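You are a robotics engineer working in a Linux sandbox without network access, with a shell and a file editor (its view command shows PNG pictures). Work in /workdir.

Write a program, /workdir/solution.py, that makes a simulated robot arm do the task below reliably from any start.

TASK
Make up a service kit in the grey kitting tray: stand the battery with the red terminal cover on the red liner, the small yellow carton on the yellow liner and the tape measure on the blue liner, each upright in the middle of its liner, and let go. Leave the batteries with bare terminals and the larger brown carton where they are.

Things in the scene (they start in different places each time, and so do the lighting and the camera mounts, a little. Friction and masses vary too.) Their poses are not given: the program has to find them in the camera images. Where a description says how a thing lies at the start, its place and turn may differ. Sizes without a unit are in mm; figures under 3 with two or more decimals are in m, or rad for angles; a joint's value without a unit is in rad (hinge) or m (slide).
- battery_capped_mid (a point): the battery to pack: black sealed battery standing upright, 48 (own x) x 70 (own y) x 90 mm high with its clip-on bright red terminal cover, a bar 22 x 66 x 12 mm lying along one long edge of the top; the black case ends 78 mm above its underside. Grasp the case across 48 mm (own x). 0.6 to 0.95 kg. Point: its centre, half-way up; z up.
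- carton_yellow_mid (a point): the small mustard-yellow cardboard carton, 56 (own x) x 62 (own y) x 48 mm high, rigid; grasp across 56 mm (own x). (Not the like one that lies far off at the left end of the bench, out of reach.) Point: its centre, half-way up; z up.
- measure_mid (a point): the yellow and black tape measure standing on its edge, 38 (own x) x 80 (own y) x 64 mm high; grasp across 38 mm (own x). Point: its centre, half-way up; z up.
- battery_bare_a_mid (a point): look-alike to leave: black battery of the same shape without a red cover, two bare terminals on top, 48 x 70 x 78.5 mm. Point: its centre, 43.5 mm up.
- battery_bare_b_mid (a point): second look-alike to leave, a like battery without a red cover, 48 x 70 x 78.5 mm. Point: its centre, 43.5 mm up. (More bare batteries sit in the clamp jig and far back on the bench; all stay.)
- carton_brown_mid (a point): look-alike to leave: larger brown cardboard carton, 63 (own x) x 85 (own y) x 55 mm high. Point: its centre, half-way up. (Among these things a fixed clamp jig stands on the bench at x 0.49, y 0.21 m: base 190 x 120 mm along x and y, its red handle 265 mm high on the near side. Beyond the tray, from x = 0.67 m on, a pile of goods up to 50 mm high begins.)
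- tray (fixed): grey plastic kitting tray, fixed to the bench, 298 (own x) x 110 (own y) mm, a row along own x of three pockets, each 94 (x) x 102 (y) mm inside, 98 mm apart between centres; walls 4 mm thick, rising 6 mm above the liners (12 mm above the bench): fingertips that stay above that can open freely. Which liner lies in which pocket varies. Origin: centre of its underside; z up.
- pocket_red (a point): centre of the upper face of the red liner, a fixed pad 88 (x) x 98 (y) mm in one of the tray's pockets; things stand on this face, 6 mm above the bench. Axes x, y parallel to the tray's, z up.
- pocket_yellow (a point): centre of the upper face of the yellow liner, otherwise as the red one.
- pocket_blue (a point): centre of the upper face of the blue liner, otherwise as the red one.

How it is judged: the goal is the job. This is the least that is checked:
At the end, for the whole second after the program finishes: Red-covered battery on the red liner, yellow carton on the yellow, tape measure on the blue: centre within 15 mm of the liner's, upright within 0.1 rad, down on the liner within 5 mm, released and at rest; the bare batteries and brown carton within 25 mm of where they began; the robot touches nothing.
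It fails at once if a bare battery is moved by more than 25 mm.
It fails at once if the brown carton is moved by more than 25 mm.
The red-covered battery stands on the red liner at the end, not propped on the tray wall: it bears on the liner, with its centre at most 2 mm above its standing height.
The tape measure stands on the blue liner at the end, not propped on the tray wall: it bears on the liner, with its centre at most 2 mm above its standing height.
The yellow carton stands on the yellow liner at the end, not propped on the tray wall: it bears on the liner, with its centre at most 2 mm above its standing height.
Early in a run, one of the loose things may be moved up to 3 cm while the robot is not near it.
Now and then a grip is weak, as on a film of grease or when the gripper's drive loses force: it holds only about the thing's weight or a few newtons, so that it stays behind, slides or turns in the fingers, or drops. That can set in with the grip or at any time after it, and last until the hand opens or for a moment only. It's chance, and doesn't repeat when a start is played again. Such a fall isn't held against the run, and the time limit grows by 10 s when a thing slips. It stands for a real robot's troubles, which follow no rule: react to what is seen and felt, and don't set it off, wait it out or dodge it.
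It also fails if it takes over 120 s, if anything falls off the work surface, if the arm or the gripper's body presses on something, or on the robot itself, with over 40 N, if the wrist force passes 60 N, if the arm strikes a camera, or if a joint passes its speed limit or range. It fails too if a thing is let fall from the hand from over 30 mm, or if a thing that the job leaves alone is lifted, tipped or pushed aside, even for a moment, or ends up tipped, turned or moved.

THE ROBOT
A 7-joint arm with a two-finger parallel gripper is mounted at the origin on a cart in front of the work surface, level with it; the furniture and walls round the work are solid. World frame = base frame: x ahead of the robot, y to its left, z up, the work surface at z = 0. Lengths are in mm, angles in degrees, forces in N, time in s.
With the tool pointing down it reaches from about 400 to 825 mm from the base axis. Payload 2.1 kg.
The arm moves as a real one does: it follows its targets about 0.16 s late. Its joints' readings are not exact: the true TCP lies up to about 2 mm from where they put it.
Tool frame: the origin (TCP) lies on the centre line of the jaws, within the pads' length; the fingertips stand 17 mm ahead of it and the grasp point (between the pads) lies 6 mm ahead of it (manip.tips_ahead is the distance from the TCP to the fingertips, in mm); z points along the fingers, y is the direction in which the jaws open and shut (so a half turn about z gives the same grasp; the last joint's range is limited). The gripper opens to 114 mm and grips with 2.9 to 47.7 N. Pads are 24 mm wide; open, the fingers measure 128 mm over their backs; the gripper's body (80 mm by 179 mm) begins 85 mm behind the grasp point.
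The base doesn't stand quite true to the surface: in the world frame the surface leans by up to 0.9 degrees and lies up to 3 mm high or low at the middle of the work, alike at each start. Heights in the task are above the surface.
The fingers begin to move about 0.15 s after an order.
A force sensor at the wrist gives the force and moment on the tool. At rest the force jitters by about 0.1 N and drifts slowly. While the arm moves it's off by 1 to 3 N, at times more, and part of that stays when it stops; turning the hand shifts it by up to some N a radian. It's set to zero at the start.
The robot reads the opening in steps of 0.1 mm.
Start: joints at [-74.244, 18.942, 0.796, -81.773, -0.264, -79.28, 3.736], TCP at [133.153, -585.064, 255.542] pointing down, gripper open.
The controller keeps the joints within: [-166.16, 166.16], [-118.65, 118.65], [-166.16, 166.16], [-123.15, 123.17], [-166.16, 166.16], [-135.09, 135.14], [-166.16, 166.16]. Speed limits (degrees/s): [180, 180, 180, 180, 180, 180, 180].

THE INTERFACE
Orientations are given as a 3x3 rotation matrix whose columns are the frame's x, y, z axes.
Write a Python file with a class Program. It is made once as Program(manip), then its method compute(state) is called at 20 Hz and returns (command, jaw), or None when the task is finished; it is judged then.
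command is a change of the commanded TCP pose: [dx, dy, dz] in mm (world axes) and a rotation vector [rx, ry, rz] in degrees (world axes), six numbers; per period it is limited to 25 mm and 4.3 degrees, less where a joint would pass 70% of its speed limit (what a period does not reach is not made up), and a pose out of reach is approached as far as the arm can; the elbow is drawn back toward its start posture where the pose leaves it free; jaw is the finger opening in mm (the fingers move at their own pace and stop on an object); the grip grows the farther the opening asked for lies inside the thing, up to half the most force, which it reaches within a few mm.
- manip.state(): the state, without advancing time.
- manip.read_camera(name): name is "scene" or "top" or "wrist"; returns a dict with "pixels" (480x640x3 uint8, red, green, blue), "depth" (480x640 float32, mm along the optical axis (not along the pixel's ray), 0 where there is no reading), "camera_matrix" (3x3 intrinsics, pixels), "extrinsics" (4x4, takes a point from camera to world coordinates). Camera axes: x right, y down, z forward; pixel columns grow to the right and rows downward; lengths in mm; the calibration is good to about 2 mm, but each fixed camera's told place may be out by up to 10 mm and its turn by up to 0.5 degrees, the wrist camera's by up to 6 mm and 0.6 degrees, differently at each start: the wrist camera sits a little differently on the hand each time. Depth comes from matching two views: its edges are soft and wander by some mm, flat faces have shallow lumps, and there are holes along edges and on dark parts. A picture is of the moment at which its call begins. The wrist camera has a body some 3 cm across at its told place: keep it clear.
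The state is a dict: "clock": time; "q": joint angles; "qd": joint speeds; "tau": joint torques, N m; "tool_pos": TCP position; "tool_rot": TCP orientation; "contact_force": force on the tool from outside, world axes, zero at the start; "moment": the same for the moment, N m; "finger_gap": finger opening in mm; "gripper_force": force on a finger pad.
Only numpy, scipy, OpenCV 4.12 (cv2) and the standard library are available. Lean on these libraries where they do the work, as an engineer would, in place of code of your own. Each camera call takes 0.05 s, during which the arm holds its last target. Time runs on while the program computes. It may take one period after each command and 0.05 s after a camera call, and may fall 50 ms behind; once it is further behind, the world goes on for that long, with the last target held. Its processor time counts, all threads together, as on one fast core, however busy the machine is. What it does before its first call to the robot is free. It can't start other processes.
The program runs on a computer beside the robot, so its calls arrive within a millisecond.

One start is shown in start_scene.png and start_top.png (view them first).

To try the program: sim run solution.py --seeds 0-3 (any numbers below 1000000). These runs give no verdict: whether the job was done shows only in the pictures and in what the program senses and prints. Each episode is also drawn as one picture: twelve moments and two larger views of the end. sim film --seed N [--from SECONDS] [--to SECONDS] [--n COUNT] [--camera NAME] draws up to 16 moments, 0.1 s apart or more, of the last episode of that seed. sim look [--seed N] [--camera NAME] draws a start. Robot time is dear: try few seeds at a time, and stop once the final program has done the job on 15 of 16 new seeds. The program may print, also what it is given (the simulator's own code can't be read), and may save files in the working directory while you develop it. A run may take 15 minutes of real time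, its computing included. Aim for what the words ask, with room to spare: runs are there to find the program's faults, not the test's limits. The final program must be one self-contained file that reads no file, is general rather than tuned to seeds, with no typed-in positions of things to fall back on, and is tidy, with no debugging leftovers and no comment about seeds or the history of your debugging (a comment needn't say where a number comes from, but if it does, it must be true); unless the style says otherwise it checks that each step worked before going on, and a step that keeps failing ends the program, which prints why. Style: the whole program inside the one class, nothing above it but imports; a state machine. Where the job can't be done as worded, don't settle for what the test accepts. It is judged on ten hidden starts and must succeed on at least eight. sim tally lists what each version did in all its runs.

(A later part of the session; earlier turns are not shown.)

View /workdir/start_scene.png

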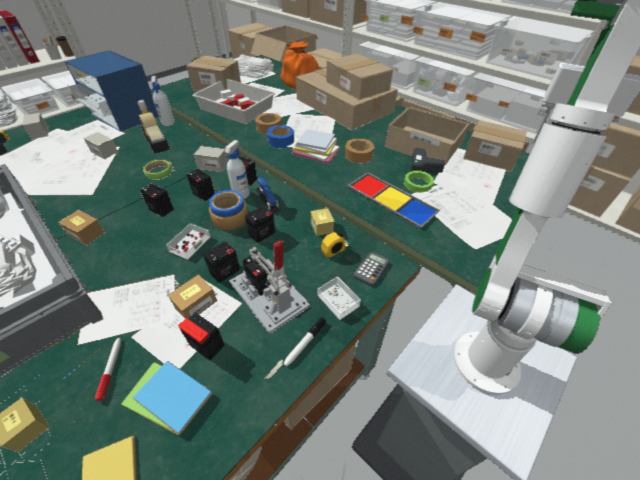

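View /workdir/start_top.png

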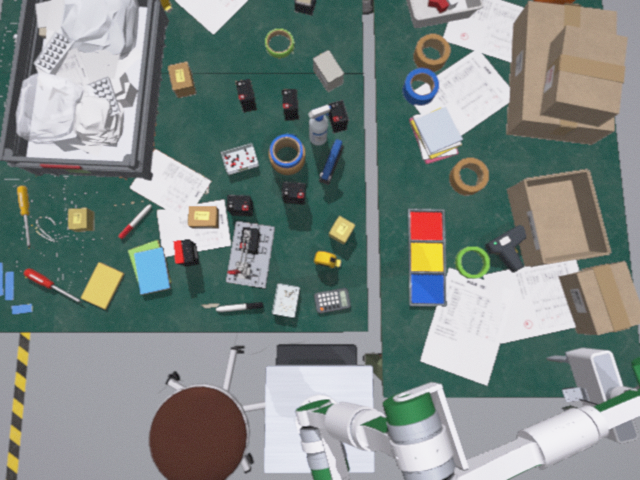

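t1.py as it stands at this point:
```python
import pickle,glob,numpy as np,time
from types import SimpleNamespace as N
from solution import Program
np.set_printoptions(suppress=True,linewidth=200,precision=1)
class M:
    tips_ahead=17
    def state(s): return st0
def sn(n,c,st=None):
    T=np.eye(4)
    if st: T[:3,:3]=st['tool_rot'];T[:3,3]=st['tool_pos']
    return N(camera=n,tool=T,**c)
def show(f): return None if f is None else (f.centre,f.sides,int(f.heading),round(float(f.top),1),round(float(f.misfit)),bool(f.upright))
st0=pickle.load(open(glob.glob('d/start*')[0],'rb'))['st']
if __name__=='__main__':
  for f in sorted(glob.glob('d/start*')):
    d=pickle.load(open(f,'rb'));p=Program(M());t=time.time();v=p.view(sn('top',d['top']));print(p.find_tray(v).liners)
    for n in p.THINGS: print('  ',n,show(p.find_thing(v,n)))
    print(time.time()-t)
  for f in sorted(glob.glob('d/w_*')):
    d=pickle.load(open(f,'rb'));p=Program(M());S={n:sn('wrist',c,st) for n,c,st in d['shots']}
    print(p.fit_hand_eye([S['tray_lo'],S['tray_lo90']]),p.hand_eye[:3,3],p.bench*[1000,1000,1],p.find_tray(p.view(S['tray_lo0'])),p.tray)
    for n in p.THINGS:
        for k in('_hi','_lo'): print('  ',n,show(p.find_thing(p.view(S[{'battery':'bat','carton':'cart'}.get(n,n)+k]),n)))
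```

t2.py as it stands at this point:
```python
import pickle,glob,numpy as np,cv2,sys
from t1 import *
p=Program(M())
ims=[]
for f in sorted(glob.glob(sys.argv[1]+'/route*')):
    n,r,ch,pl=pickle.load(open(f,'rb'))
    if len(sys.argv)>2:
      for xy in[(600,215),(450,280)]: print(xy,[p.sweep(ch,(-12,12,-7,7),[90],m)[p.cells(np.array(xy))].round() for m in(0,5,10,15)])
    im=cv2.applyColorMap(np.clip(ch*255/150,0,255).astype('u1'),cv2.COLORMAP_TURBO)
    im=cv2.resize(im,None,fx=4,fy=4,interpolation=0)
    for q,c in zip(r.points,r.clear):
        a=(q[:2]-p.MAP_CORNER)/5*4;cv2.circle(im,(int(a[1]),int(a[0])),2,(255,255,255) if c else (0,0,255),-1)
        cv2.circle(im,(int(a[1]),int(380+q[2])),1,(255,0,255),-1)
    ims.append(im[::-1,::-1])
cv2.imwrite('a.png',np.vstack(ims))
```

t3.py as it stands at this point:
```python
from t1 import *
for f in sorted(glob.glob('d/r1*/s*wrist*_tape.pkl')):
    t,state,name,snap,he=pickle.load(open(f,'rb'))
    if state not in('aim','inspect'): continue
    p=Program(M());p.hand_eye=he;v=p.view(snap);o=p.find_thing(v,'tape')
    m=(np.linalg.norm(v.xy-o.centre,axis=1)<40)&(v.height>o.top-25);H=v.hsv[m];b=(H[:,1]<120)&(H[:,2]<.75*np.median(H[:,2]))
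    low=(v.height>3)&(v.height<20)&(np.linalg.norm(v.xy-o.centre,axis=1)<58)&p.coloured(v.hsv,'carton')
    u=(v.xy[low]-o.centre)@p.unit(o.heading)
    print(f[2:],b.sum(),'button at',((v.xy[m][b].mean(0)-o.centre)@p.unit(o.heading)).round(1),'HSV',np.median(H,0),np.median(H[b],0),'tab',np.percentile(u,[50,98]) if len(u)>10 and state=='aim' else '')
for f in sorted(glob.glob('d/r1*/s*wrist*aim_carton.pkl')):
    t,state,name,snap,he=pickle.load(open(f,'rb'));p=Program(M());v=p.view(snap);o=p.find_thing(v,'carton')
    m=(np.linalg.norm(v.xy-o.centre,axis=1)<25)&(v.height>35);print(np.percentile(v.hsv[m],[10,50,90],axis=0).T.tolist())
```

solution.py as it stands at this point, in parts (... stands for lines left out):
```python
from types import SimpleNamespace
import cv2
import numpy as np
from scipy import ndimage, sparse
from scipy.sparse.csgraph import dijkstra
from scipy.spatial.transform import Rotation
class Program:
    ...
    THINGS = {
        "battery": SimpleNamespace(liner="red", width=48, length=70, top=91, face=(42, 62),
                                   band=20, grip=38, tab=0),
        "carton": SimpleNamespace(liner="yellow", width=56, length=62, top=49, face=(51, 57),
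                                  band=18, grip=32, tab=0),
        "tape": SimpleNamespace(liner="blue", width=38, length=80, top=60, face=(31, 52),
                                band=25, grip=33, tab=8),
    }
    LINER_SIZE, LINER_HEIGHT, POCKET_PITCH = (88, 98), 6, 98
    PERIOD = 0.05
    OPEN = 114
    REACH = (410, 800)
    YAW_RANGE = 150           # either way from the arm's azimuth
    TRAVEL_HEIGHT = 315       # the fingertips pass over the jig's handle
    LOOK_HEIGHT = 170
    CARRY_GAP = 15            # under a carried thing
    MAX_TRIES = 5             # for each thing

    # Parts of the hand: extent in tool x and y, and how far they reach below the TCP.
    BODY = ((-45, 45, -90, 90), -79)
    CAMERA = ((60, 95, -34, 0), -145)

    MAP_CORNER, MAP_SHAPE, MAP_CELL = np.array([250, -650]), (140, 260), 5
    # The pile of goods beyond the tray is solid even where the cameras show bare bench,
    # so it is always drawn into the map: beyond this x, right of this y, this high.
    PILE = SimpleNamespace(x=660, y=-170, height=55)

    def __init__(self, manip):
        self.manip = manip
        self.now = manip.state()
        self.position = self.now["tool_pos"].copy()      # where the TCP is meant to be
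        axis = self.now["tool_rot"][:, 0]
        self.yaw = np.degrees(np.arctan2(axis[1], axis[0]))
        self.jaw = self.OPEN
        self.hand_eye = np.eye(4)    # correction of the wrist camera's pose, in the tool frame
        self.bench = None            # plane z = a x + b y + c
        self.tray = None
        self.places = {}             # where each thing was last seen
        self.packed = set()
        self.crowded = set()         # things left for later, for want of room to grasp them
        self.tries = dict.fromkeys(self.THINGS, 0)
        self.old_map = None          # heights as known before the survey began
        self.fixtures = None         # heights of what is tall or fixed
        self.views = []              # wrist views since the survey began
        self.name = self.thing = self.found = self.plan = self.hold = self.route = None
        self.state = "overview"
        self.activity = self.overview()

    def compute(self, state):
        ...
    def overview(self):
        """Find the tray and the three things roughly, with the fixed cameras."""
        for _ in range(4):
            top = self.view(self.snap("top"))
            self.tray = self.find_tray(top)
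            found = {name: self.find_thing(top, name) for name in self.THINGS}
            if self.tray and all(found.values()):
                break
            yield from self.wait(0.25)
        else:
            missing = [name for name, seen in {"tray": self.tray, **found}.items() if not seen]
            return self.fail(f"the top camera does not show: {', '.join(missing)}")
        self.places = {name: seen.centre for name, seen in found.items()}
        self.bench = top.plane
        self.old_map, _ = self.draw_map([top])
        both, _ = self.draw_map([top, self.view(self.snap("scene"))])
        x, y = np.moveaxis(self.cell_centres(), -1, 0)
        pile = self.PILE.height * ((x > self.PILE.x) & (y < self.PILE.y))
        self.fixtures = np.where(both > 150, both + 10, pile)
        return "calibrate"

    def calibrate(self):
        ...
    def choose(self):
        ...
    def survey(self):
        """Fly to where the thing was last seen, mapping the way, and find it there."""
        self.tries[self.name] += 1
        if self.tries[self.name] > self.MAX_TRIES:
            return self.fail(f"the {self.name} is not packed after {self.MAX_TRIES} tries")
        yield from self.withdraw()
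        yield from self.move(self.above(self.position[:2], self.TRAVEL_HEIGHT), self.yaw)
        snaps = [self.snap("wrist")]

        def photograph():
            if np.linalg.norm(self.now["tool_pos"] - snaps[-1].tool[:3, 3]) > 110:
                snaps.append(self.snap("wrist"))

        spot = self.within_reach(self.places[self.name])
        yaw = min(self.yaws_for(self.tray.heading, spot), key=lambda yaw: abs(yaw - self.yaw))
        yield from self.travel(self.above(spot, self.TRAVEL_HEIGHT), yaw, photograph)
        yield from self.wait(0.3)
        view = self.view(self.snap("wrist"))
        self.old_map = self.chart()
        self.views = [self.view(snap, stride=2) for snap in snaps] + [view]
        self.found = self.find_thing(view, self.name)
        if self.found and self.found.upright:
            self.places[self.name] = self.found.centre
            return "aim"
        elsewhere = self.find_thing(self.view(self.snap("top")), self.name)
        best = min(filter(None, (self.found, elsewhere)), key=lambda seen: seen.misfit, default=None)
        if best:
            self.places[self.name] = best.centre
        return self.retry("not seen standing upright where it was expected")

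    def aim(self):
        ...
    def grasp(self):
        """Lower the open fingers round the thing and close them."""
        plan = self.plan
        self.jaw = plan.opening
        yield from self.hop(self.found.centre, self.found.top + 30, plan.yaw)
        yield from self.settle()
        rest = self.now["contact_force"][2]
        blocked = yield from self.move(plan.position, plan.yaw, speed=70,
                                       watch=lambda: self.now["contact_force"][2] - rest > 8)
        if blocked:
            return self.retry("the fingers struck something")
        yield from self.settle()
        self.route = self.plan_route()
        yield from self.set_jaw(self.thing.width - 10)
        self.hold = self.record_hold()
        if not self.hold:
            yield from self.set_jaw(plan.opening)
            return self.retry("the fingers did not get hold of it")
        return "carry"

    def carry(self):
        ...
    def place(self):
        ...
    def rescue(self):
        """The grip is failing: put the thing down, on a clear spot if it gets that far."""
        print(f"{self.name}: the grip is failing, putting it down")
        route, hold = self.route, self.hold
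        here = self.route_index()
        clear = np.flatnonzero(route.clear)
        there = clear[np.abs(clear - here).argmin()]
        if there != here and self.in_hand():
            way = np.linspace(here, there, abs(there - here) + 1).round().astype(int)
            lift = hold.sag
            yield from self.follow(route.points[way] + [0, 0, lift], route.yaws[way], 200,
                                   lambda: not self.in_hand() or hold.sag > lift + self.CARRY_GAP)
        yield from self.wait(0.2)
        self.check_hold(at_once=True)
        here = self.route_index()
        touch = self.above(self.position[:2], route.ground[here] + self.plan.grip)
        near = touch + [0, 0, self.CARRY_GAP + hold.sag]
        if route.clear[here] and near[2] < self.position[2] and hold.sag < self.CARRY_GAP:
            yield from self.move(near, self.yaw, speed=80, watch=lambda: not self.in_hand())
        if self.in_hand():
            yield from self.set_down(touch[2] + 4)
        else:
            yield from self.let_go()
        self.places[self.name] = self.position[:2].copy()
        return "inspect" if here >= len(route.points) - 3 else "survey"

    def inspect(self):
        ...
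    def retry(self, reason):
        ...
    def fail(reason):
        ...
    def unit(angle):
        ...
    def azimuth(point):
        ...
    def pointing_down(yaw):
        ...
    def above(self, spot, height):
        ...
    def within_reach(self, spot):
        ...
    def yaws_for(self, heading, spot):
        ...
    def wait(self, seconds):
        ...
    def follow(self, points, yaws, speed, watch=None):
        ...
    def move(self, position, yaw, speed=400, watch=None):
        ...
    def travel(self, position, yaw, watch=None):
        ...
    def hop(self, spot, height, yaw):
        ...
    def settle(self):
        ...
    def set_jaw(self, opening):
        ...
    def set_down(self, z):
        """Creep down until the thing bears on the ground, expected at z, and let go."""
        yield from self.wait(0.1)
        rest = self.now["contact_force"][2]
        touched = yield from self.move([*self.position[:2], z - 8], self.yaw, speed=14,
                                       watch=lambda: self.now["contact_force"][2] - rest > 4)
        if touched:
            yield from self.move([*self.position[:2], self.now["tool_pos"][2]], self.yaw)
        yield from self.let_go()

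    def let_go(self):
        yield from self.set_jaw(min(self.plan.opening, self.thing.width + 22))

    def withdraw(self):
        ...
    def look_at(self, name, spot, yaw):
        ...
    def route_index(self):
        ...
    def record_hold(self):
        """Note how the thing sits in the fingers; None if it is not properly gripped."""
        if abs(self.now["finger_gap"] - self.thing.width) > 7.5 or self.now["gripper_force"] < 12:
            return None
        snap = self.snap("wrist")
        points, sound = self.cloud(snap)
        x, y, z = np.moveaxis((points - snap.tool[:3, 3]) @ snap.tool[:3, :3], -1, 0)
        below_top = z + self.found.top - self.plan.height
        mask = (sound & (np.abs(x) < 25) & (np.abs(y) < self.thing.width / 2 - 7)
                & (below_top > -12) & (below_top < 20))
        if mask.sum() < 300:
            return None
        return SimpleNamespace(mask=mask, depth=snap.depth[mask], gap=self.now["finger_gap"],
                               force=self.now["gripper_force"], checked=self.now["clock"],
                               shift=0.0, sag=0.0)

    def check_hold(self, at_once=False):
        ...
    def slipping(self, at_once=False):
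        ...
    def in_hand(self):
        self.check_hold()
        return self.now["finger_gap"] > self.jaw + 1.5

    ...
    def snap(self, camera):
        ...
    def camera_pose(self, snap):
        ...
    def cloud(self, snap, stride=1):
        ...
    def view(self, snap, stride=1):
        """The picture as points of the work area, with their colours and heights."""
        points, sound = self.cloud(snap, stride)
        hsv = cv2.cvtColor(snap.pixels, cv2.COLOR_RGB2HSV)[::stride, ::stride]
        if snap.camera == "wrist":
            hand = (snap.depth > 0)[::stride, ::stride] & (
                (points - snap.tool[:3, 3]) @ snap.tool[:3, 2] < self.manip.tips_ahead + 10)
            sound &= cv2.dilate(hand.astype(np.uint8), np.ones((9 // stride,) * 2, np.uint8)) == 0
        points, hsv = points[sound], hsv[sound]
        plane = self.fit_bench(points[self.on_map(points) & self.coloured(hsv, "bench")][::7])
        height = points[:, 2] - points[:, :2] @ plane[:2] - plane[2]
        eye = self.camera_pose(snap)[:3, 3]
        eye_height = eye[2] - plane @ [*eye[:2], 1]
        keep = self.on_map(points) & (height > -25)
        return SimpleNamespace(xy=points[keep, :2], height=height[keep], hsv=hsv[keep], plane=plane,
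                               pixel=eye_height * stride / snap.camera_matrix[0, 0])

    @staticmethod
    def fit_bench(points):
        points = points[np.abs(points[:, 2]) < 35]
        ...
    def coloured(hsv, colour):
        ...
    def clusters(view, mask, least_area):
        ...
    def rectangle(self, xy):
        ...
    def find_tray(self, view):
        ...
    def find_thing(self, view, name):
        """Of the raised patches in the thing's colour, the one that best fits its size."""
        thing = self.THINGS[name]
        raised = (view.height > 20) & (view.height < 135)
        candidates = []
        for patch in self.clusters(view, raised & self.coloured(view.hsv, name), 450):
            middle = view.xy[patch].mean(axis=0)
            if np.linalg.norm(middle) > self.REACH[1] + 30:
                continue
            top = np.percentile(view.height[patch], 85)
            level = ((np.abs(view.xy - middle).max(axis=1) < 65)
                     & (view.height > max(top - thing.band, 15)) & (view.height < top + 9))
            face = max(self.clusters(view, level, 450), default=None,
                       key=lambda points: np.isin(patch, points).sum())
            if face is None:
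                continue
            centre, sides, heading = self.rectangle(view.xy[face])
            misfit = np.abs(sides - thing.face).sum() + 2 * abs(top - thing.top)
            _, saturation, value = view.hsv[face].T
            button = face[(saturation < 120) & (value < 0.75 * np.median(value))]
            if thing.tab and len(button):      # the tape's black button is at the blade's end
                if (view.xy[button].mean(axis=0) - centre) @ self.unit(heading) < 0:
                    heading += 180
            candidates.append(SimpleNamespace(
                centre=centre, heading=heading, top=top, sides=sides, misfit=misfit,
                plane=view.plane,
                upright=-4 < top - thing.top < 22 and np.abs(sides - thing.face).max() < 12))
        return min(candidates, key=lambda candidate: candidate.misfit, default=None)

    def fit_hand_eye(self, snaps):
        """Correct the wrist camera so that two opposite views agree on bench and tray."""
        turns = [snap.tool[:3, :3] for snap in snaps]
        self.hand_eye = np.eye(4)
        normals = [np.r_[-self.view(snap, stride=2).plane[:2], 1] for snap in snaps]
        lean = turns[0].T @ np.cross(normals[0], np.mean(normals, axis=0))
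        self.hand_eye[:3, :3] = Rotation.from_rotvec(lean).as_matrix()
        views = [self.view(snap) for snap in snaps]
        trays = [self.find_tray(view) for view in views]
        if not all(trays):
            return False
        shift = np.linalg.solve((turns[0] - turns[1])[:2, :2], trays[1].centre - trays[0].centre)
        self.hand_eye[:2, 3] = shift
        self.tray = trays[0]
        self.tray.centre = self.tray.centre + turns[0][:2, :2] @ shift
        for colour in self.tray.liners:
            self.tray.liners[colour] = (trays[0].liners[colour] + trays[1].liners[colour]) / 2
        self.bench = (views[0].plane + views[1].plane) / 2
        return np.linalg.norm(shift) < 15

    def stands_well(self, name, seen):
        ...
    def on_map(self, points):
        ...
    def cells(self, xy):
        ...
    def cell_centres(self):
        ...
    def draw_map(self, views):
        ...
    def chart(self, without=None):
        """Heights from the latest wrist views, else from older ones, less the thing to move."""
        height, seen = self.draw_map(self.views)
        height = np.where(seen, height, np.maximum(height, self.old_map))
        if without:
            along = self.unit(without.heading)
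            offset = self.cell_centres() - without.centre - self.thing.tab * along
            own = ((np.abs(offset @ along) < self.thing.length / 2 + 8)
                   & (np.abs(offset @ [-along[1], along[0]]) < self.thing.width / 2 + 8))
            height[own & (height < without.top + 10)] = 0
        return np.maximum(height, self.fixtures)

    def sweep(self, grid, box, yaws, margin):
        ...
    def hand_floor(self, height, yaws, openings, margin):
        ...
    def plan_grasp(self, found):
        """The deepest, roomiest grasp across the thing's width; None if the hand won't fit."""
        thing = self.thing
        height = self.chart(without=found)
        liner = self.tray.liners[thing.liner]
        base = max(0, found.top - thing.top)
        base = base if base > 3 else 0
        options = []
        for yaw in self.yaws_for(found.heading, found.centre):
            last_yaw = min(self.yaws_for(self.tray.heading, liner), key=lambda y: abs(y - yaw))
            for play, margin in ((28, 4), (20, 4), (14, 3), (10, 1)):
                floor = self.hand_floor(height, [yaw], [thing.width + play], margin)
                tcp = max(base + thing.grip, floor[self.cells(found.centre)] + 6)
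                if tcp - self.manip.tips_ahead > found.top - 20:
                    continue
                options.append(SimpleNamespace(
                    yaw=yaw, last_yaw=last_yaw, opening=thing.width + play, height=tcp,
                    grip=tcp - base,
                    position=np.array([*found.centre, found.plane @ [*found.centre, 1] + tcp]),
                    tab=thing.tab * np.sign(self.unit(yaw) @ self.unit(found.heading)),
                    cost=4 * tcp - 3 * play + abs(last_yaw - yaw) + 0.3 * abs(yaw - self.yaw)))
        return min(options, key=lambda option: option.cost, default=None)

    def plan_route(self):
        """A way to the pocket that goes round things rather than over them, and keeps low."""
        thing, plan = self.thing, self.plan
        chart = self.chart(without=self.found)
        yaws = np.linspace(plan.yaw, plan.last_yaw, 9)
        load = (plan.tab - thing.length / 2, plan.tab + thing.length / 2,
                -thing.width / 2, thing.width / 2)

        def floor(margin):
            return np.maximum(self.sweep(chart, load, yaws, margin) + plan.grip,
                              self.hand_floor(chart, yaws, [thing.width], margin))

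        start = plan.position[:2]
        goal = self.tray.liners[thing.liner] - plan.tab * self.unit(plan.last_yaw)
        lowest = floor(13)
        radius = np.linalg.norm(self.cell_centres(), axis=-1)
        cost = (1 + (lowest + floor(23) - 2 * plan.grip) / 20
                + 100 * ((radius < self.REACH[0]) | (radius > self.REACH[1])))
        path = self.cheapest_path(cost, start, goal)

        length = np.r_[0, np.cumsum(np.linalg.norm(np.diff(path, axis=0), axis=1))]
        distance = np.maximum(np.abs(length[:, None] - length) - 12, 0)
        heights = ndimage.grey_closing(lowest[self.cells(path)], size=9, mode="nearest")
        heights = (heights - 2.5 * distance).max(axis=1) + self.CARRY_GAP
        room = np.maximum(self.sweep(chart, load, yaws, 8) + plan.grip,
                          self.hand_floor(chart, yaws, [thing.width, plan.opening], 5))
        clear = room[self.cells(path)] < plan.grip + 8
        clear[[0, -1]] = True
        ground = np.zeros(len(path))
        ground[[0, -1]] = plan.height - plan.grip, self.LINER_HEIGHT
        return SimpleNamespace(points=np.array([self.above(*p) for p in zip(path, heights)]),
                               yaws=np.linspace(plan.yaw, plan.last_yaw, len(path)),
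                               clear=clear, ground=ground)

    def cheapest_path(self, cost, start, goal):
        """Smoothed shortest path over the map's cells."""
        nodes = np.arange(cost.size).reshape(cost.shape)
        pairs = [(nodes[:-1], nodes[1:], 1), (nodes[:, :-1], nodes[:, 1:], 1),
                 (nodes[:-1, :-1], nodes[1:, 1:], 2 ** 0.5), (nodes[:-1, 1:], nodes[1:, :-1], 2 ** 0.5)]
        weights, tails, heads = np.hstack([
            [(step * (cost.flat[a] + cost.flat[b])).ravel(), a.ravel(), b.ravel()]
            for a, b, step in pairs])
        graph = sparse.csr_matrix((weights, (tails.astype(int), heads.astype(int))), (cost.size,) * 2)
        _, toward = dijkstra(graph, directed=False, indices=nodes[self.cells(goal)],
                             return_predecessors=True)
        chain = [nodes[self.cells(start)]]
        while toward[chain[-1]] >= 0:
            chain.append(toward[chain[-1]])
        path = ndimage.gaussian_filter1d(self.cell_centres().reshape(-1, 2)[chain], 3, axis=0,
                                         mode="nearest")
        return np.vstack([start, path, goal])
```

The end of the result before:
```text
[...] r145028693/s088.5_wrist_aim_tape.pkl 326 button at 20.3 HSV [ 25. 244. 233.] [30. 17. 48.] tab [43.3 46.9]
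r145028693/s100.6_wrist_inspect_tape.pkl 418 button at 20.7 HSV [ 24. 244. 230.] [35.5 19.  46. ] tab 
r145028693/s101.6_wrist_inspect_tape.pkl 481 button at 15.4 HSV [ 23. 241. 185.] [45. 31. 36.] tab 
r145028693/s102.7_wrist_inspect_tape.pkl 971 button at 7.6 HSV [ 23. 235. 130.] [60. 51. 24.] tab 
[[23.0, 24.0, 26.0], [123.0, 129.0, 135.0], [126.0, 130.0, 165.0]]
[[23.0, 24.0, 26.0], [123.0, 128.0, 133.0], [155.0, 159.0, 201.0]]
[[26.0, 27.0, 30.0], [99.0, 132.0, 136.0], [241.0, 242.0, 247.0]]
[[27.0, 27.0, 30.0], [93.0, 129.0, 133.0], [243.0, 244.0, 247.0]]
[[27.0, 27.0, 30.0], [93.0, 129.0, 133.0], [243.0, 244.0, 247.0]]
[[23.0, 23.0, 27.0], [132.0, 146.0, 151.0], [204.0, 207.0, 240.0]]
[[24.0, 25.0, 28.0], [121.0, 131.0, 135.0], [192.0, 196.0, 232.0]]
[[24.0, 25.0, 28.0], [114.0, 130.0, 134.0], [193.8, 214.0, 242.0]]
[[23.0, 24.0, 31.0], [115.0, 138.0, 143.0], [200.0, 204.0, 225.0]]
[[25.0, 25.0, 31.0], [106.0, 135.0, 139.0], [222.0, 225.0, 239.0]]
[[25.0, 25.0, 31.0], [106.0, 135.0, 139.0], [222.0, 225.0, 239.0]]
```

```bash
cd /workdir; rm -r d/r1*; sed 's/rng.integers(5,len(s.route.points)-1)/min(int(s.route.points[:,2].argmax())+2,len(s.route.points)-2)/' inj.txt > inj2.txt; cat solution.py wrap.txt inj2.txt > dev2.py; sim run dev2.py --seeds 30-32 | cut -c1-700
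```

```text
seed 30: stopped at 1.20 s: the program stopped with an error, or used up its computing time (1.2 s)
  peaks (forces smoothed over 0.04 s; joint_speed as a share of its limit): {'wrist_N': 0.02, 'joint_speed': 0.0}
  printed:
    Traceback (most recent call last):
      File "/workdir/dev2.py", line 779, in compute
        r=_Q.compute(s,st)
      File "/workdir/dev2.py", line 772, in compute
        print(s.hand_eye[:3,3].round(1),(s.bench*[1000,1000,1]).round(1))
                                         ~~~~~~~^~~~~~~~~~~~~~
    TypeError: can't multiply sequence by non-int of type 'NoneType'
    d/r147429772
    Stopped: the top camera does not show: tray.
    overview@0.0 failed@1.2
seed 31: ran (68.27 s, 1.22 s of it while the program computed)
  peaks (forces smoothed over 0.04 s; joint_speed as a share of its limit): {'wrist_N': 15.09, 'joint_speed': 0.45}
  printed:
    d/r147430195
       plan yaw -1->89 open 76 h 38 [498. -64.] [40.5 61.9] top 91.7 maxz 71
       INJECT battery 14.6 [ 586. -289.   71.] 0.15
       SLIP t=14.9 [ 586. -294.   70.] shift 1.0 sag 0.0 gap 48.5/47.9 force 2.6/23.8
    battery: the grip is failing, putting it down
       down dz 24.0 peak 6.3 gap 47.9 shift 34.1
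    battery: packed, 4.1 mm from the middle of its liner, top +0.3 mm from its standing height
       plan yaw 19->89 open 84 h 32 [485.  70.] [50.2 56.2] top 49.1 maxz 62
       INJECT carton 28.4 [ 487. -290.   62.] 0.6
       SLIP t=28.7 [ 488. -292.   59.] shift 1.0 sag 0.0 gap 56.3/55.7 force 0.9/23.7
    carton: the grip is failing, putting it down
       down dz 14.5 peak 7.5 gap 55.7 shift 23.9
    carton: packed, 1.0 mm from the middle of its liner, top -0.3 mm from its standing height
       plan yaw 102->89 open 66 h 33 [558. 404.] [31.2 52. ] top 60.5 maxz 144
       INJECT tape 42.4 [581. 123. 116.] 0.6
       SLIP t=42.6 [576. 111.  98.] shift 1.0 sag 0.0 gap 38.8/38.4 force 0.4/23.7
    tape: the grip is failing, putting it down
       down dz -8.2 peak 0.4 gap 38.4 shift 89.7
       plan yaw 79->89 open 66 h 33 [594.  65.] [31.3 52.1] top 60.5 maxz 130
       down dz -1.4 peak 9.9 gap 38.4 shift 1.0
    tape: packed, 0.8 mm from the middle of its liner, top +0.2 mm from its standing height
    battery: packed, 3.9 mm from the middle of its liner, top +0.2 mm from its standing height
    carton: packed, 1.0 mm from the middle of its liner, top -0.2 mm from its standing height
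    calibrate@0.0 choose@4.9 survey@5.2 aim@6.7 grasp@8.6 carry@12.4 place@14.8 rescue@14.9 inspect@16.3 choose@18.1 survey@18.2 aim@20.6 grasp@22.3 carry@25.8 place@28.5 rescue@28.7 inspect@30.0 choose@31.9 survey@32.0 aim@35.3 grasp@36.6 carry@39.6 rescue@42.6 survey@48.5 aim@50.8 grasp@52.1 carry@55.3 place@59.5 inspect@62.4 choose@66.9 done@67.0
    [-2.8 -5.6  0. ] [  9.8 -13.8  -6.3]
seed 32: ran (53.38 s, 1.13 s of it while the program computed)
  peaks (forces smoothed over 0.04 s; joint_speed as a share of its limit): {'wrist_N': 12.18, 'joint_speed': 0.45}
  printed:
    d/r147429847
       plan yaw 31->85 open 84 h 32 [639.  29.] [50.8 56.3] top 49.0 maxz 107
       INJECT carton 14.2 [ 621. -200.  107.] 0.6
       SLIP t=14.5 [ 593. -217.  102.] shift 1.0 sag 0.0 gap 56.1/55.6 force 0.0/23.8
    carton: the grip is failing, putting it down
       down dz 30.7 peak 4.4 gap 55.6 shift 126.2
       plan yaw 13->85 open 70 h 44 [ 592. -172.] [49.8 55.4] top 51.0 maxz 148
    carton: the fingers did not get hold of it
       plan yaw -1->85 open 66 h 45 [ 589. -175.] [42.5 55.6] top 49.6 maxz 148
    carton: the fingers did not get hold of it
       plan yaw 0->85 open 70 h 45 [ 589. -175.] [42.6 55.2] top 49.6 maxz 148
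    carton: the fingers did not get hold of it
       plan yaw -2->85 open 70 h 45 [ 589. -175.] [42.4 54.7] top 49.7 maxz 148
    carton: the fingers did not get hold of it
    Stopped: the carton is not packed after 5 tries.
    calibrate@0.0 choose@4.9 survey@5.1 aim@7.0 grasp@8.4 carry@12.0 rescue@14.5 survey@18.5 aim@20.6 grasp@22.3 survey@26.0 aim@29.0 grasp@30.9 survey@34.6 aim@37.8 grasp@39.6 survey@43.4 aim@46.5 grasp@48.4 failed@52.1
    [-0.5 -0.4  0. ] [  9.9 -13.9  -3.9]
seed 30 drawn, picture: /workdir/pics/film_26_30.png
seed 31 drawn, picture: /workdir/pics/film_26_31.png
seed 32 drawn, picture: /workdir/pics/film_26_32.png
3 run
```

```bash
cd /workdir; cat > t4.py <<'E'
from t1 import *
import cv2
f=sorted(glob.glob('d/r147429772/s*top*'))[0]
t,state,name,snap,he=pickle.load(open(f,'rb'));p=Program(M());v=p.view(snap)
for colour in('red','yellow','blue'):
    mask=p.coloured(v.hsv,colour)&(abs(v.height-6)<10)
    for q in p.clusters(v,mask,1000): print(colour,p.rectangle(v.xy[q]),np.median(v.hsv[q],0),len(q))
im=[cv2.resize(snap.pixels[150:390,250:570,::-1],(640,480))]
for f in sorted(glob.glob('d/r147429847/s*wrist_aim*'))[:3]: im.append(pickle.load(open(f,'rb'))[3].pixels[...,::-1])
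cv2.imwrite('b.png',np.vstack([np.hstack(im[:2]),np.hstack(im[2:])]))
E
python3 t4.py; python3 t2.py d/r147429847; python3 -c "
import cv2;a=cv2.imread('a.png');cv2.imwrite('a.png',a[:1120])"; awk '$1>14.1 && $1<18.6' d/r147429847/log.txt | awk 'NR%3==0'; grep grasp d/r147429847/log.txt | awk '$1>25.3 && $1<26.1'
```

View /workdir/b.png

View /workdir/a.png

```text
red (array([ 288.9, -326.2]), array([68.2, 94. ]), np.float64(90.0)) [  1. 188. 231.] 672
yellow (array([ 380.7, -322.8]), array([82.4, 94.3]), np.float64(94.0)) [ 28. 177. 244.] 791
blue (array([ 477. , -318.7]), array([83.7, 95.3]), np.float64(93.0)) [110. 181. 221.] 790
14.23 carry [ 621.3 -199.9  107. ] 67 [ 658.2 -174.9  109.1] F [ 2.2  2.5 -0.1] M [ 0.06 -0.08  0.02] g 55.6 23.8 sh 1.0 0.0 q7 -70.6 -38
14.43 carry [ 593.1 -216.6  102.3] 72 [ 631.2 -197.2  109.2] F [ 2.3  0.5 -1.5] M [-0.05 -0.17  0.01] g 55.6 23.8 sh 1.0 0.0 q7 -77.8 -35
14.63 rescue [ 594.6 -214.8  106.7] 72 [ 600.9 -213.3  108.3] F [ 1.   1.7 -0.1] M [0.   0.02 0.02] g 56.1 0.0 sh 127.0 25.0 q7 -84.4 -24
14.83 rescue [ 594.6 -214.8  106.7] 72 [ 595.6 -216.2  108. ] F [ 0.9  1.6 -0.5] M [-0.02  0.02  0.01] g 56.1 0.0 sh 127.0 25.0 q7 -85.8 -2
15.03 rescue [ 594.6 -214.8  106.6] 72 [ 597.6 -212.8  107.2] F [ 0.5  1.8 -0.1] M [0.01 0.01 0.02] g 53.2 0.0 sh 126.2 25.0 q7 -86.0 -0
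15.18 rescue [ 594.6 -214.8  105.5] 72 [ 595.5 -216.4  107.2] F [1.  1.9 0.6] M [0.   0.02 0.01] g 46.4 0.0 sh 126.2 25.0 q7 -86.1 -1
15.33 rescue [ 594.6 -214.8  103.6] 72 [ 595.3 -215.2  107.1] F [1.3 2.3 0. ] M [ 0.02 -0.01  0.02] g 46.0 0.0 sh 126.2 25.0 q7 -86.2 -0
15.48 rescue [ 594.6 -214.8  101.5] 72 [ 595.4 -214.7  106.2] F [1.3 1.9 0.1] M [0.02 0.01 0.02] g 46.0 0.0 sh 126.2 25.0 q7 -86.3 -1
15.63 rescue [ 594.6 -214.8   99.4] 72 [ 595.2 -214.4  103.3] F [ 1.   1.8 -0.4] M [ 0.02 -0.    0.02] g 46.0 0.0 sh 126.2 25.0 q7 -86.3 -0
15.78 rescue [ 594.6 -214.8   97.3] 72 [ 595.1 -214.3  100.5] F [1.5 2.5 0.3] M [ 0.02 -0.01  0.01] g 46.0 0.0 sh 126.2 25.0 q7 -86.4 -0
15.93 rescue [ 594.6 -214.8   95.2] 72 [ 595.  -214.3   98. ] F [1.1 2.1 0.3] M [ 0.03 -0.01  0.01] g 46.0 0.0 sh 126.2 25.0 q7 -86.5 -0
16.08 rescue [ 594.6 -214.8   93.1] 72 [ 595.  -214.3   95.8] F [1.2 1.8 0.1] M [ 0.02 -0.    0.01] g 46.0 0.0 sh 126.2 25.0 q7 -86.5 -0
16.23 rescue [ 594.6 -214.8   91. ] 72 [ 595.  -214.4   93.7] F [1. 2. 0.] M [0.02 0.   0.02] g 46.0 0.0 sh 126.2 25.0 q7 -86.6 -0
16.38 rescue [ 594.6 -214.8   88.9] 72 [ 595.  -214.4   91.6] F [1.1 1.8 0.1] M [ 0.02 -0.    0.01] g 46.0 0.0 sh 126.2 25.0 q7 -86.7 -0
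16.53 rescue [ 594.6 -214.8   86.8] 72 [ 595.  -214.4   89.5] F [1.3 2.1 0.2] M [ 0.03 -0.    0.02] g 46.0 0.0 sh 126.2 25.0 q7 -86.7 -0
16.68 rescue [ 594.6 -214.8   84.7] 72 [ 595.  -214.4   87.4] F [1.5 1.9 0. ] M [0.02 0.01 0.02] g 46.0 0.0 sh 126.2 25.0 q7 -86.8 -0
16.83 rescue [ 594.6 -214.8   82.6] 72 [ 595.  -214.4   85.3] F [ 1.   2.5 -0.1] M [ 0.03 -0.    0.02] g 46.0 0.0 sh 126.2 25.0 q7 -86.8 -0
16.98 rescue [ 594.6 -214.8   80.5] 72 [ 595.  -214.4   83.2] F [0.7 2.  0.1] M [0.01 0.01 0.02] g 46.0 0.0 sh 126.2 25.0 q7 -86.9 -0
17.13 rescue [ 594.6 -214.8   78.4] 72 [ 595.  -214.4   81.1] F [1.1 2.2 0.4] M [0.02 0.   0.01] g 46.0 0.0 sh 126.2 25.0 q7 -86.9 -0
17.28 rescue [ 594.6 -214.8   76.3] 72 [ 595.  -214.4   79. ] F [ 0.7  1.8 -0.1] M [0.03 0.   0.02] g 46.0 0.0 sh 126.2 25.0 q7 -86.9 -0
17.43 rescue [ 594.6 -214.8   74.2] 72 [ 595.  -214.4   76.9] F [ 1.3  1.8 -0. ] M [ 0.02 -0.    0.02] g 46.0 0.0 sh 126.2 25.0 q7 -87.0 -0
17.58 rescue [ 594.6 -214.8   72.1] 72 [ 595.  -214.6   75. ] F [0.7 1.6 1.8] M [-0.01  0.05  0.02] g 46.0 0.8 sh 126.2 25.0 q7 -87.0 -1
17.73 rescue [ 594.6 -214.8   70. ] 72 [ 593.8 -215.    73.7] F [1.1 1.  3.2] M [-0.08  0.08  0.02] g 46.0 1.4 sh 126.2 25.0 q7 -87.1 -0
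17.88 rescue [ 594.6 -214.8   73.1] 72 [ 593.3 -217.1   72. ] F [0.1 1.2 3.3] M [-0.15  0.22  0.06] g 46.0 1.6 sh 126.2 25.0 q7 -87.1 0
18.03 rescue [ 594.6 -214.8   73.1] 72 [ 593.7 -216.1   72. ] F [1.  1.  2.6] M [-0.11  0.08  0.02] g 48.9 1.1 sh 126.2 25.0 q7 -87.1 0
18.18 rescue [ 594.6 -214.8   73.1] 72 [ 595.4 -211.3   71.6] F [0.8 1.9 0.4] M [-0.02  0.02  0.02] g 67.3 0.0 sh 126.2 25.0 q7 -86.9 -2
18.33 rescue [ 594.6 -214.8   73.1] 72 [ 595.7 -211.7   71.5] F [ 0.6  1.9 -0.6] M [0.03 0.01 0.02] g 77.4 0.0 sh 126.2 25.0 q7 -87.1 -1
18.48 rescue [ 594.6 -214.8   73.1] 72 [ 594.7 -214.2   71.8] F [1.1 1.8 0.2] M [ 0.01 -0.    0.01] g 78.0 0.0 sh 126.2 25.0 q7 -87.2 -0
25.32 grasp [ 592.2 -172.1   48.5] 13 [ 591.9 -175.5   49.7] F [ 1.7  0.5 12.1] M [-0.13  0.09 -0.12] g 47.0 20.7 sh 126.2 25.0 q7 -26.2 0
25.38 grasp [ 592.2 -172.1   48.5] 13 [ 592.  -175.5   49.7] F [ 1.7  0.6 12.1] M [-0.14  0.09 -0.14] g 47.0 20.6 sh 126.2 25.0 q7 -26.2 0
25.43 grasp [ 592.2 -172.1   48.5] 13 [ 592.  -175.5   49.8] F [ 1.6  0.7 11.9] M [-0.15  0.1  -0.13] g 47.0 20.6 sh 0.0 0.0 q7 -26.2 0
25.48 grasp [ 592.2 -172.1   48.5] 13 [ 592.  -175.5   49.8] F [ 1.7  0.5 11.7] M [-0.13  0.09 -0.13] g 47.0 20.6 sh 0.0 0.0 q7 -26.1 0
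25.52 grasp [ 592.2 -172.1   48.5] 13 [ 592.  -175.5   49.8] F [ 1.6  0.6 11.6] M [-0.14  0.09 -0.13] g 47.0 20.5 sh 0.0 0.0 q7 -26.1 0
25.57 grasp [ 592.2 -172.1   48.5] 13 [ 592.  -175.5   49.8] F [ 1.6  0.6 11.4] M [-0.14  0.1  -0.13] g 47.0 20.5 sh 0.0 0.0 q7 -26.1 0
25.62 grasp [ 592.2 -172.1   48.5] 13 [ 592.6 -174.9   48.8] F [0.7 0.5 2. ] M [-0.19  0.06  0.03] g 49.9 1.1 sh 0.0 0.0 q7 -26.2 2
25.68 grasp [ 592.2 -172.1   48.5] 13 [ 592.1 -172.8   48.3] F [1.1 0.2 1.1] M [-0.22  0.06 -0.  ] g 55.3 0.7 sh 0.0 0.0 q7 -26.2 0
25.73 grasp [ 592.2 -172.1   48.5] 13 [ 591.5 -171.3   47.7] F [ 2.   1.  -0.8] M [0.02 0.01 0.04] g 61.5 0.0 sh 0.0 0.0 q7 -26.3 -3
25.77 grasp [ 592.2 -172.1   48.5] 13 [ 591.6 -170.7   47.6] F [1.4 1.2 0.6] M [0.03 0.01 0.03] g 66.8 0.0 sh 0.0 0.0 q7 -26.3 -0
25.82 grasp [ 592.2 -172.1   48.5] 13 [ 592.5 -170.7   47.4] F [1.4 0.5 0. ] M [0.03 0.   0.03] g 68.9 0.0 sh 0.0 0.0 q7 -26.3 1
25.88 grasp [ 592.2 -172.1   48.5] 13 [ 593.  -171.    47.5] F [1.7 0.9 0.3] M [ 0.   -0.03  0.03] g 69.7 0.0 sh 0.0 0.0 q7 -26.3 1
25.93 grasp [ 592.2 -172.1   48.5] 13 [ 592.7 -171.1   47.4] F [1.3 0.9 0.1] M [ 0.01 -0.01  0.04] g 69.9 0.0 sh 0.0 0.0 q7 -26.3 1
25.98 grasp [ 592.2 -172.1   48.5] 13 [ 593.  -171.3   47.5] F [1.4 0.8 0.1] M [ 0.01 -0.04  0.03] g 69.9 0.0 sh 0.0 0.0 q7 -26.3 0
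```

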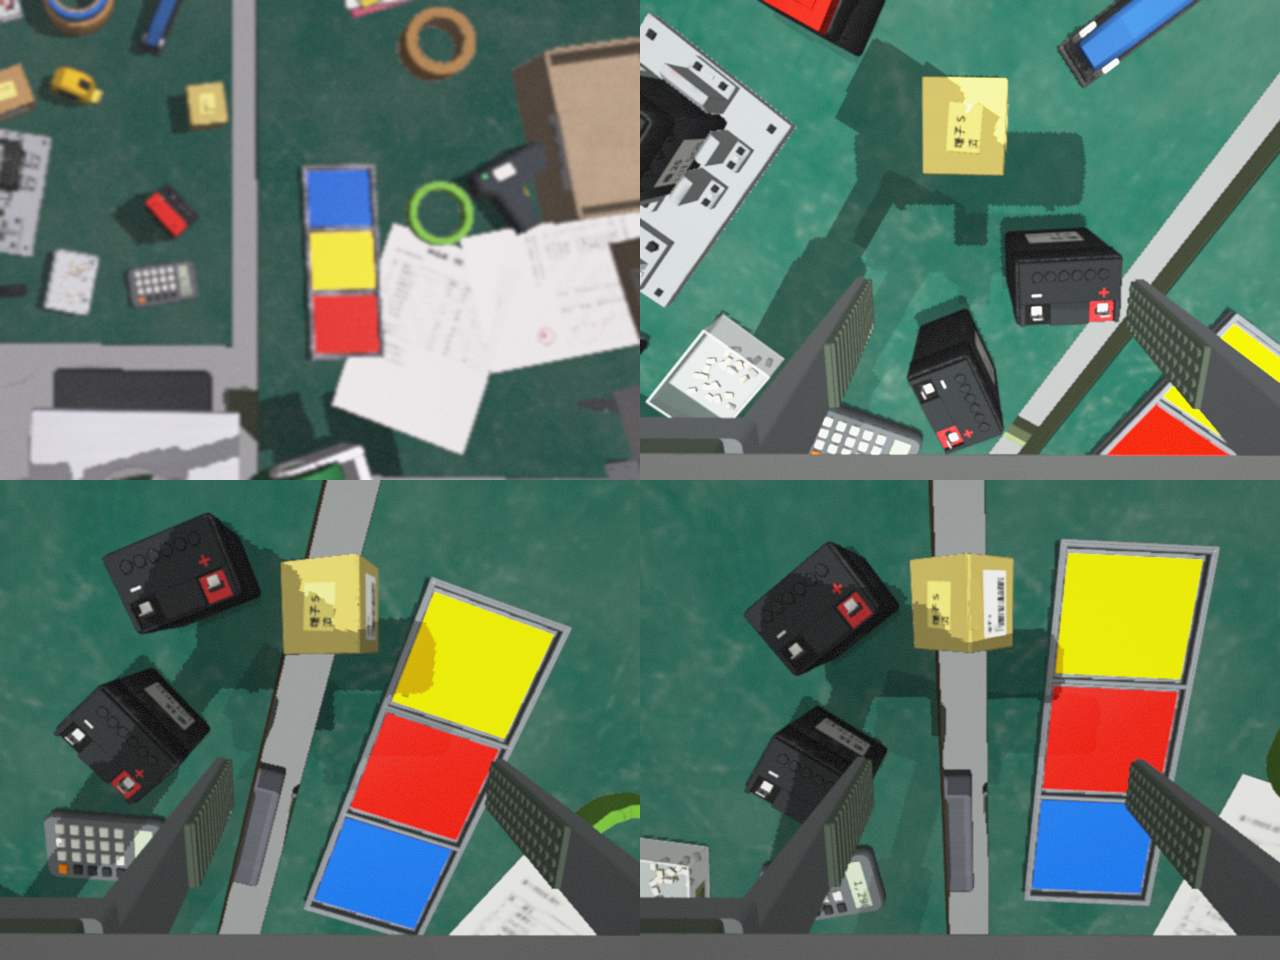

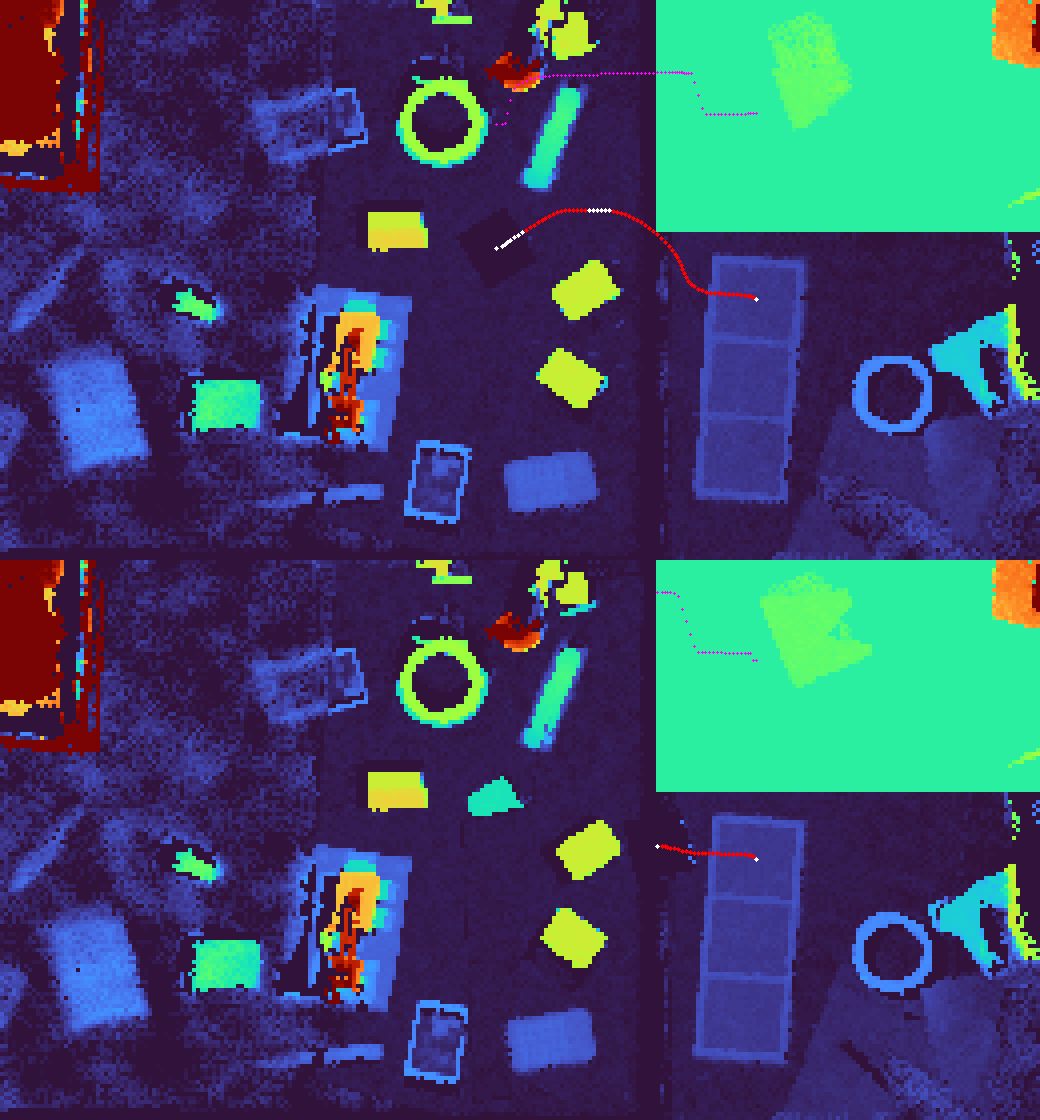

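```bash
cd /workdir; cp -r d/r147429847 d/keep32; cp -r d/r147429772 d/keep30; python3 - <<'E'
s=open('solution.py').read()
def rep(a,b,n=1):
    global s
    assert s.count(a)==n,(s.count(a),a)
    s=s.replace(a,b)
rep('np.array([250, -650]), (140, 260), 5','np.array([170, -650]), (156, 260), 5')
rep('x=660, y=-170, height=55','x=665, y=-235, height=55')
rep('''        self.old_map, _ = self.draw_map([top])
''','''        self.old_map, _ = self.draw_map([top])
        self.holes = np.zeros(self.MAP_SHAPE, bool)
''')
rep('''        self.views = []  ''','''        self.holes = None            # cells with no bench under them
        self.views = []  ''')
rep('''        self.views = [self.view(snap, stride=2) for snap in snaps] + [view]
''','''        self.views = [self.view(snap, stride=2) for snap in snaps] + [view]
        for each in self.views:
            self.holes[self.cells(each.holes)] = True
''')
rep('''        eye_height = eye[2] - plane @ [*eye[:2], 1]
        keep = self.on_map(points) & (height > -25)
''','''        eye_height = eye[2] - plane @ [*eye[:2], 1]
        low = height < -25       # seen through a hole: follow the ray back up to the bench
        holes = eye + (points[low] - eye) * (eye_height / (eye_height - height[low]))[:, None]
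        keep = self.on_map(points) & ~low
        if snap.camera != "wrist":
            off_arm = points[:, :2] @ self.unit(self.azimuth(snap.tool[:, 3]) + 90)
            keep &= (np.abs(off_arm) > 170) | (height < 135)
''')
rep('''                               pixel=eye_height''','''                               holes=holes[self.on_map(holes), :2],
                               pixel=eye_height''')
# tilt
a=s.index('            centre, sides, heading = self.rectangle(view.xy[face])');b=s.index('    def fit_hand_eye')
s=s[:a]+'''            candidates.append(self.measure(view, thing, patch, face, top))
        return min(candidates, key=lambda candidate: candidate.misfit, default=None)

    def measure(self, view, thing, patch, face, top):
        """How a thing stands, from its coloured patch and the points of its upper side."""
        centre, sides, heading = self.rectangle(view.xy[face])
        width, length = thing.width, thing.length
        base = top - thing.top if top - thing.top > 3 else 0
        standing = -6 < top - thing.top < 25 and np.abs(sides - thing.face).max() < 12
        if thing.tab:
            # The tape measure's black button is at the blade's end.
            _, saturation, value = view.hsv[face].T
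            button = face[(saturation < 120) & (value < 0.75 * np.median(value))]
            if len(button) and (view.xy[button].mean(axis=0) - centre) @ self.unit(heading) < 0:
                heading += 180
        elif view.pixel < 1.5:
            # A box that leans on something is grasped by its two sides that are still plumb.
            slope = self.slope(view.xy[patch], view.height[patch])
            lean = np.arctan(np.linalg.norm(slope))
            if np.radians(10) < lean < np.radians(42):
                crosswise = abs(slope @ self.unit(heading)) < abs(slope @ self.unit(heading + 90))
                heading += 90 * crosswise
                across = sides[int(crosswise)]
                if abs(across - thing.face[1]) < abs(across - thing.face[0]):
                    width, length = length, width
                standing = np.abs(across - np.array(thing.face)).min() < 8
                uphill = self.unit(heading) * np.sign(slope @ self.unit(heading))
                ridge = face[view.height[face] > np.percentile(view.height[face], 90)]
                top = np.percentile(view.height[face], 98)
                cos, sin = np.cos(lean), np.sin(lean)
                centre = centre + uphill * ((view.xy[ridge].mean(axis=0) - centre) @ uphill
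                                            - (length * cos - thing.top * sin) / 2 + 3)
                base = top - thing.top * cos - length * sin
                length = length * cos + thing.top * sin
        return SimpleNamespace(centre=centre, heading=heading, width=width, length=length, top=top,
                               base=base, standing=standing, plane=view.plane, sides=sides,
                               misfit=np.abs(sides - thing.face).sum() + 2 * abs(top - thing.top))

    @staticmethod
    def slope(xy, height):
        """Gradient of the plane that most of the points lie in."""
        basis = np.column_stack([xy - xy.mean(axis=0), np.ones(len(xy))])
        triples = np.random.default_rng(0).integers(len(xy), size=(60, 3))
        planes = (np.linalg.pinv(basis[triples]) @ height[triples][..., None])[..., 0]
        near = np.abs(planes @ basis.T - height) < 1.5
        best = near[near.sum(axis=1).argmax()]
        return np.linalg.lstsq(basis[best], height[best], rcond=None)[0][:2]

'''+s[b:]
s=s.replace('.upright','.standing')
rep('good = seen.standing and miss < 8 and lift < 2','good = seen.standing and miss < 8 and abs(lift) < 2')
rep('self.set_jaw(self.thing.width - 10)','self.set_jaw(self.found.width - 10)')
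rep('self.thing.width + 22','self.found.width + 22')
rep('self.now["finger_gap"] - self.thing.width','self.now["finger_gap"] - self.found.width')
rep('np.abs(y) < self.thing.width / 2','np.abs(y) < self.found.width / 2')
rep('self.thing.length / 2 + 8','without.length / 2 + 8')
rep('self.thing.width / 2 + 8','without.width / 2 + 8')
rep('''        base = max(0, found.top - thing.top)
        base = base if base > 3 else 0
''','')
rep('[thing.width + play]','[found.width + play]')
rep('opening=thing.width + play','opening=found.width + play')
rep('max(base + thing.grip,','max(found.base + thing.grip,')
rep('grip=tcp - base,','grip=tcp - found.base,')
rep('floor[self.cells(found.centre)] + 6)','floor[self.cells(found.centre)] + 8)')
rep('''        self.check_hold()
        return self.now["finger_gap"] > self.jaw + 1.5''','''        return self.now["finger_gap"] > self.jaw + 1.5''')
rep('''            lift = hold.sag
            yield from self.follow(route.points[way] + [0, 0, lift], route.yaws[way], 200,
                                   lambda: not self.in_hand() or hold.sag > lift + self.CARRY_GAP)
''','''            lift = hold.sag

            def fallen():
                self.check_hold()
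                return not self.in_hand() or hold.sag > lift + self.CARRY_GAP

            yield from self.follow(route.points[way] + [0, 0, lift], route.yaws[way], 200, fallen)
''')
rep('''        touched = yield from self.move([*self.position[:2], z - 8], self.yaw, speed=14,
                                       watch=lambda: self.now["contact_force"][2] - rest > 4)
''','''        touched = yield from self.move(
            [*self.position[:2], z - 8], self.yaw, speed=14,
            watch=lambda: self.now["contact_force"][2] - rest > 4 or not self.in_hand())
''')
a=s.index('    def plan_route');b=s.index('    def cheapest_path')
s=s[:a]+'''    def plan_route(self):
        """A way to the pocket that goes round things rather than over them, and keeps low."""
        found, plan = self.found, self.plan
        chart = self.chart(without=found)
        load = (plan.tab - found.length / 2, plan.tab + found.length / 2,
                -found.width / 2, found.width / 2)
        start = plan.position[:2]
        goal = self.tray.liners[self.thing.liner] - plan.tab * self.unit(plan.last_yaw)

        # The hand turns with its distance from the start, and has finished well before the
        # tray, so that the thing crosses the gap between the benches lengthwise.
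        span = np.linalg.norm(goal - start) + 1e-6
        turning = min(span, max(span - 230, 20))
        turn = plan.last_yaw - plan.yaw

        def share(xy):
            return np.minimum(np.linalg.norm(xy - start, axis=-1) / turning, 1)

        def when_turned(grid_for):
            """For each cell, the greatest of grid_for(yaws) over the yaws the hand has there."""
            count = 1 + int(abs(turn) / 15)
            shares = share(self.cell_centres())
            return np.max([np.where(np.abs(shares - (k + 0.5) / count) <= 0.5 / count + 8 / turning,
                                    grid_for(plan.yaw + turn * (k + np.array([0, 0.5, 1])) / count), 0)
                           for k in range(count)], axis=0)

        def floor(margin, openings):
            return when_turned(lambda yaws: np.maximum(
                self.sweep(chart, load, yaws, margin) + plan.grip,
                self.hand_floor(chart, yaws, openings, margin)))

        lowest = floor(13, [found.width])
        holes = when_turned(lambda yaws: self.sweep(self.holes, load, yaws, 5))
        radius = np.linalg.norm(self.cell_centres(), axis=-1)
        cost = (1 + (lowest + floor(23, [found.width]) - 2 * plan.grip) / 20 + 2 * holes
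                + 100 * ((radius < self.REACH[0]) | (radius > self.REACH[1])))
        path = self.cheapest_path(cost, start, goal)
        cells = self.cells(path)

        length = np.r_[0, np.cumsum(np.linalg.norm(np.diff(path, axis=0), axis=1))]
        distance = np.maximum(np.abs(length[:, None] - length) - 12, 0)
        heights = ndimage.grey_closing(lowest[cells], size=9, mode="nearest")
        heights = (heights - 2.5 * distance).max(axis=1) + self.CARRY_GAP
        clear = (floor(6, [found.width, plan.opening])[cells] < plan.grip + 8) & (holes[cells] == 0)
        clear[[0, -1]] = True
        ground = np.zeros(len(path))
        ground[[0, -1]] = found.base, self.LINER_HEIGHT
        return SimpleNamespace(points=np.array([self.above(*p) for p in zip(path, heights)]),
                               yaws=plan.yaw + turn * share(path), clear=clear, ground=ground)

'''+s[b:]
open('solution.py','w').write(s)
E
cat > t5.py <<'E'
from t1 import *
for f in sorted(glob.glob('d/keep30/s*top*'))[:1]:
    t,state,name,snap,he=pickle.load(open(f,'rb'));p=Program(M());v=p.view(snap);print(p.find_tray(v))
for f in sorted(glob.glob('d/r1*/s*wrist*')):
    t,state,name,snap,he=pickle.load(open(f,'rb'))
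    if state not in('aim','inspect'): continue
    p=Program(M());p.hand_eye=he;v=p.view(snap);o=p.find_thing(v,name);print(f[2:],{k:np.round(x,1).tolist() for k,x in vars(o).items() if k!='plane'})
E
python3 t5.py
```

```text
namespace(centre=array([ 380.1, -322.7]), heading=np.float64(92.36263290359989), liners={'red': array([ 282.2, -326.8]), 'yellow': array([ 380.1, -322.7]), 'blue': array([ 478. , -318.7])})
Traceback (most recent call last):
numpy._core._exceptions._UFuncOutputCastingError: Cannot cast ufunc 'multiply' output from dtype('float64') to dtype('bool') with casting rule 'same_kind'

During handling of the above exception, another exception occurred:

Traceback (most recent call last):
  File "/workdir/t5.py", line 7, in <module>
    p=Program(M());p.hand_eye=he;v=p.view(snap);o=p.find_thing(v,name);print(f[2:],{k:np.round(x,1).tolist() for k,x in vars(o).items() if k!='plane'})
                                                                                      ~~~~~~~~^^^^^
numpy._core._exceptions._UFuncOutputCastingError: Cannot cast ufunc 'multiply' output from dtype('float64') to dtype('bool') with casting rule 'same_kind'
```

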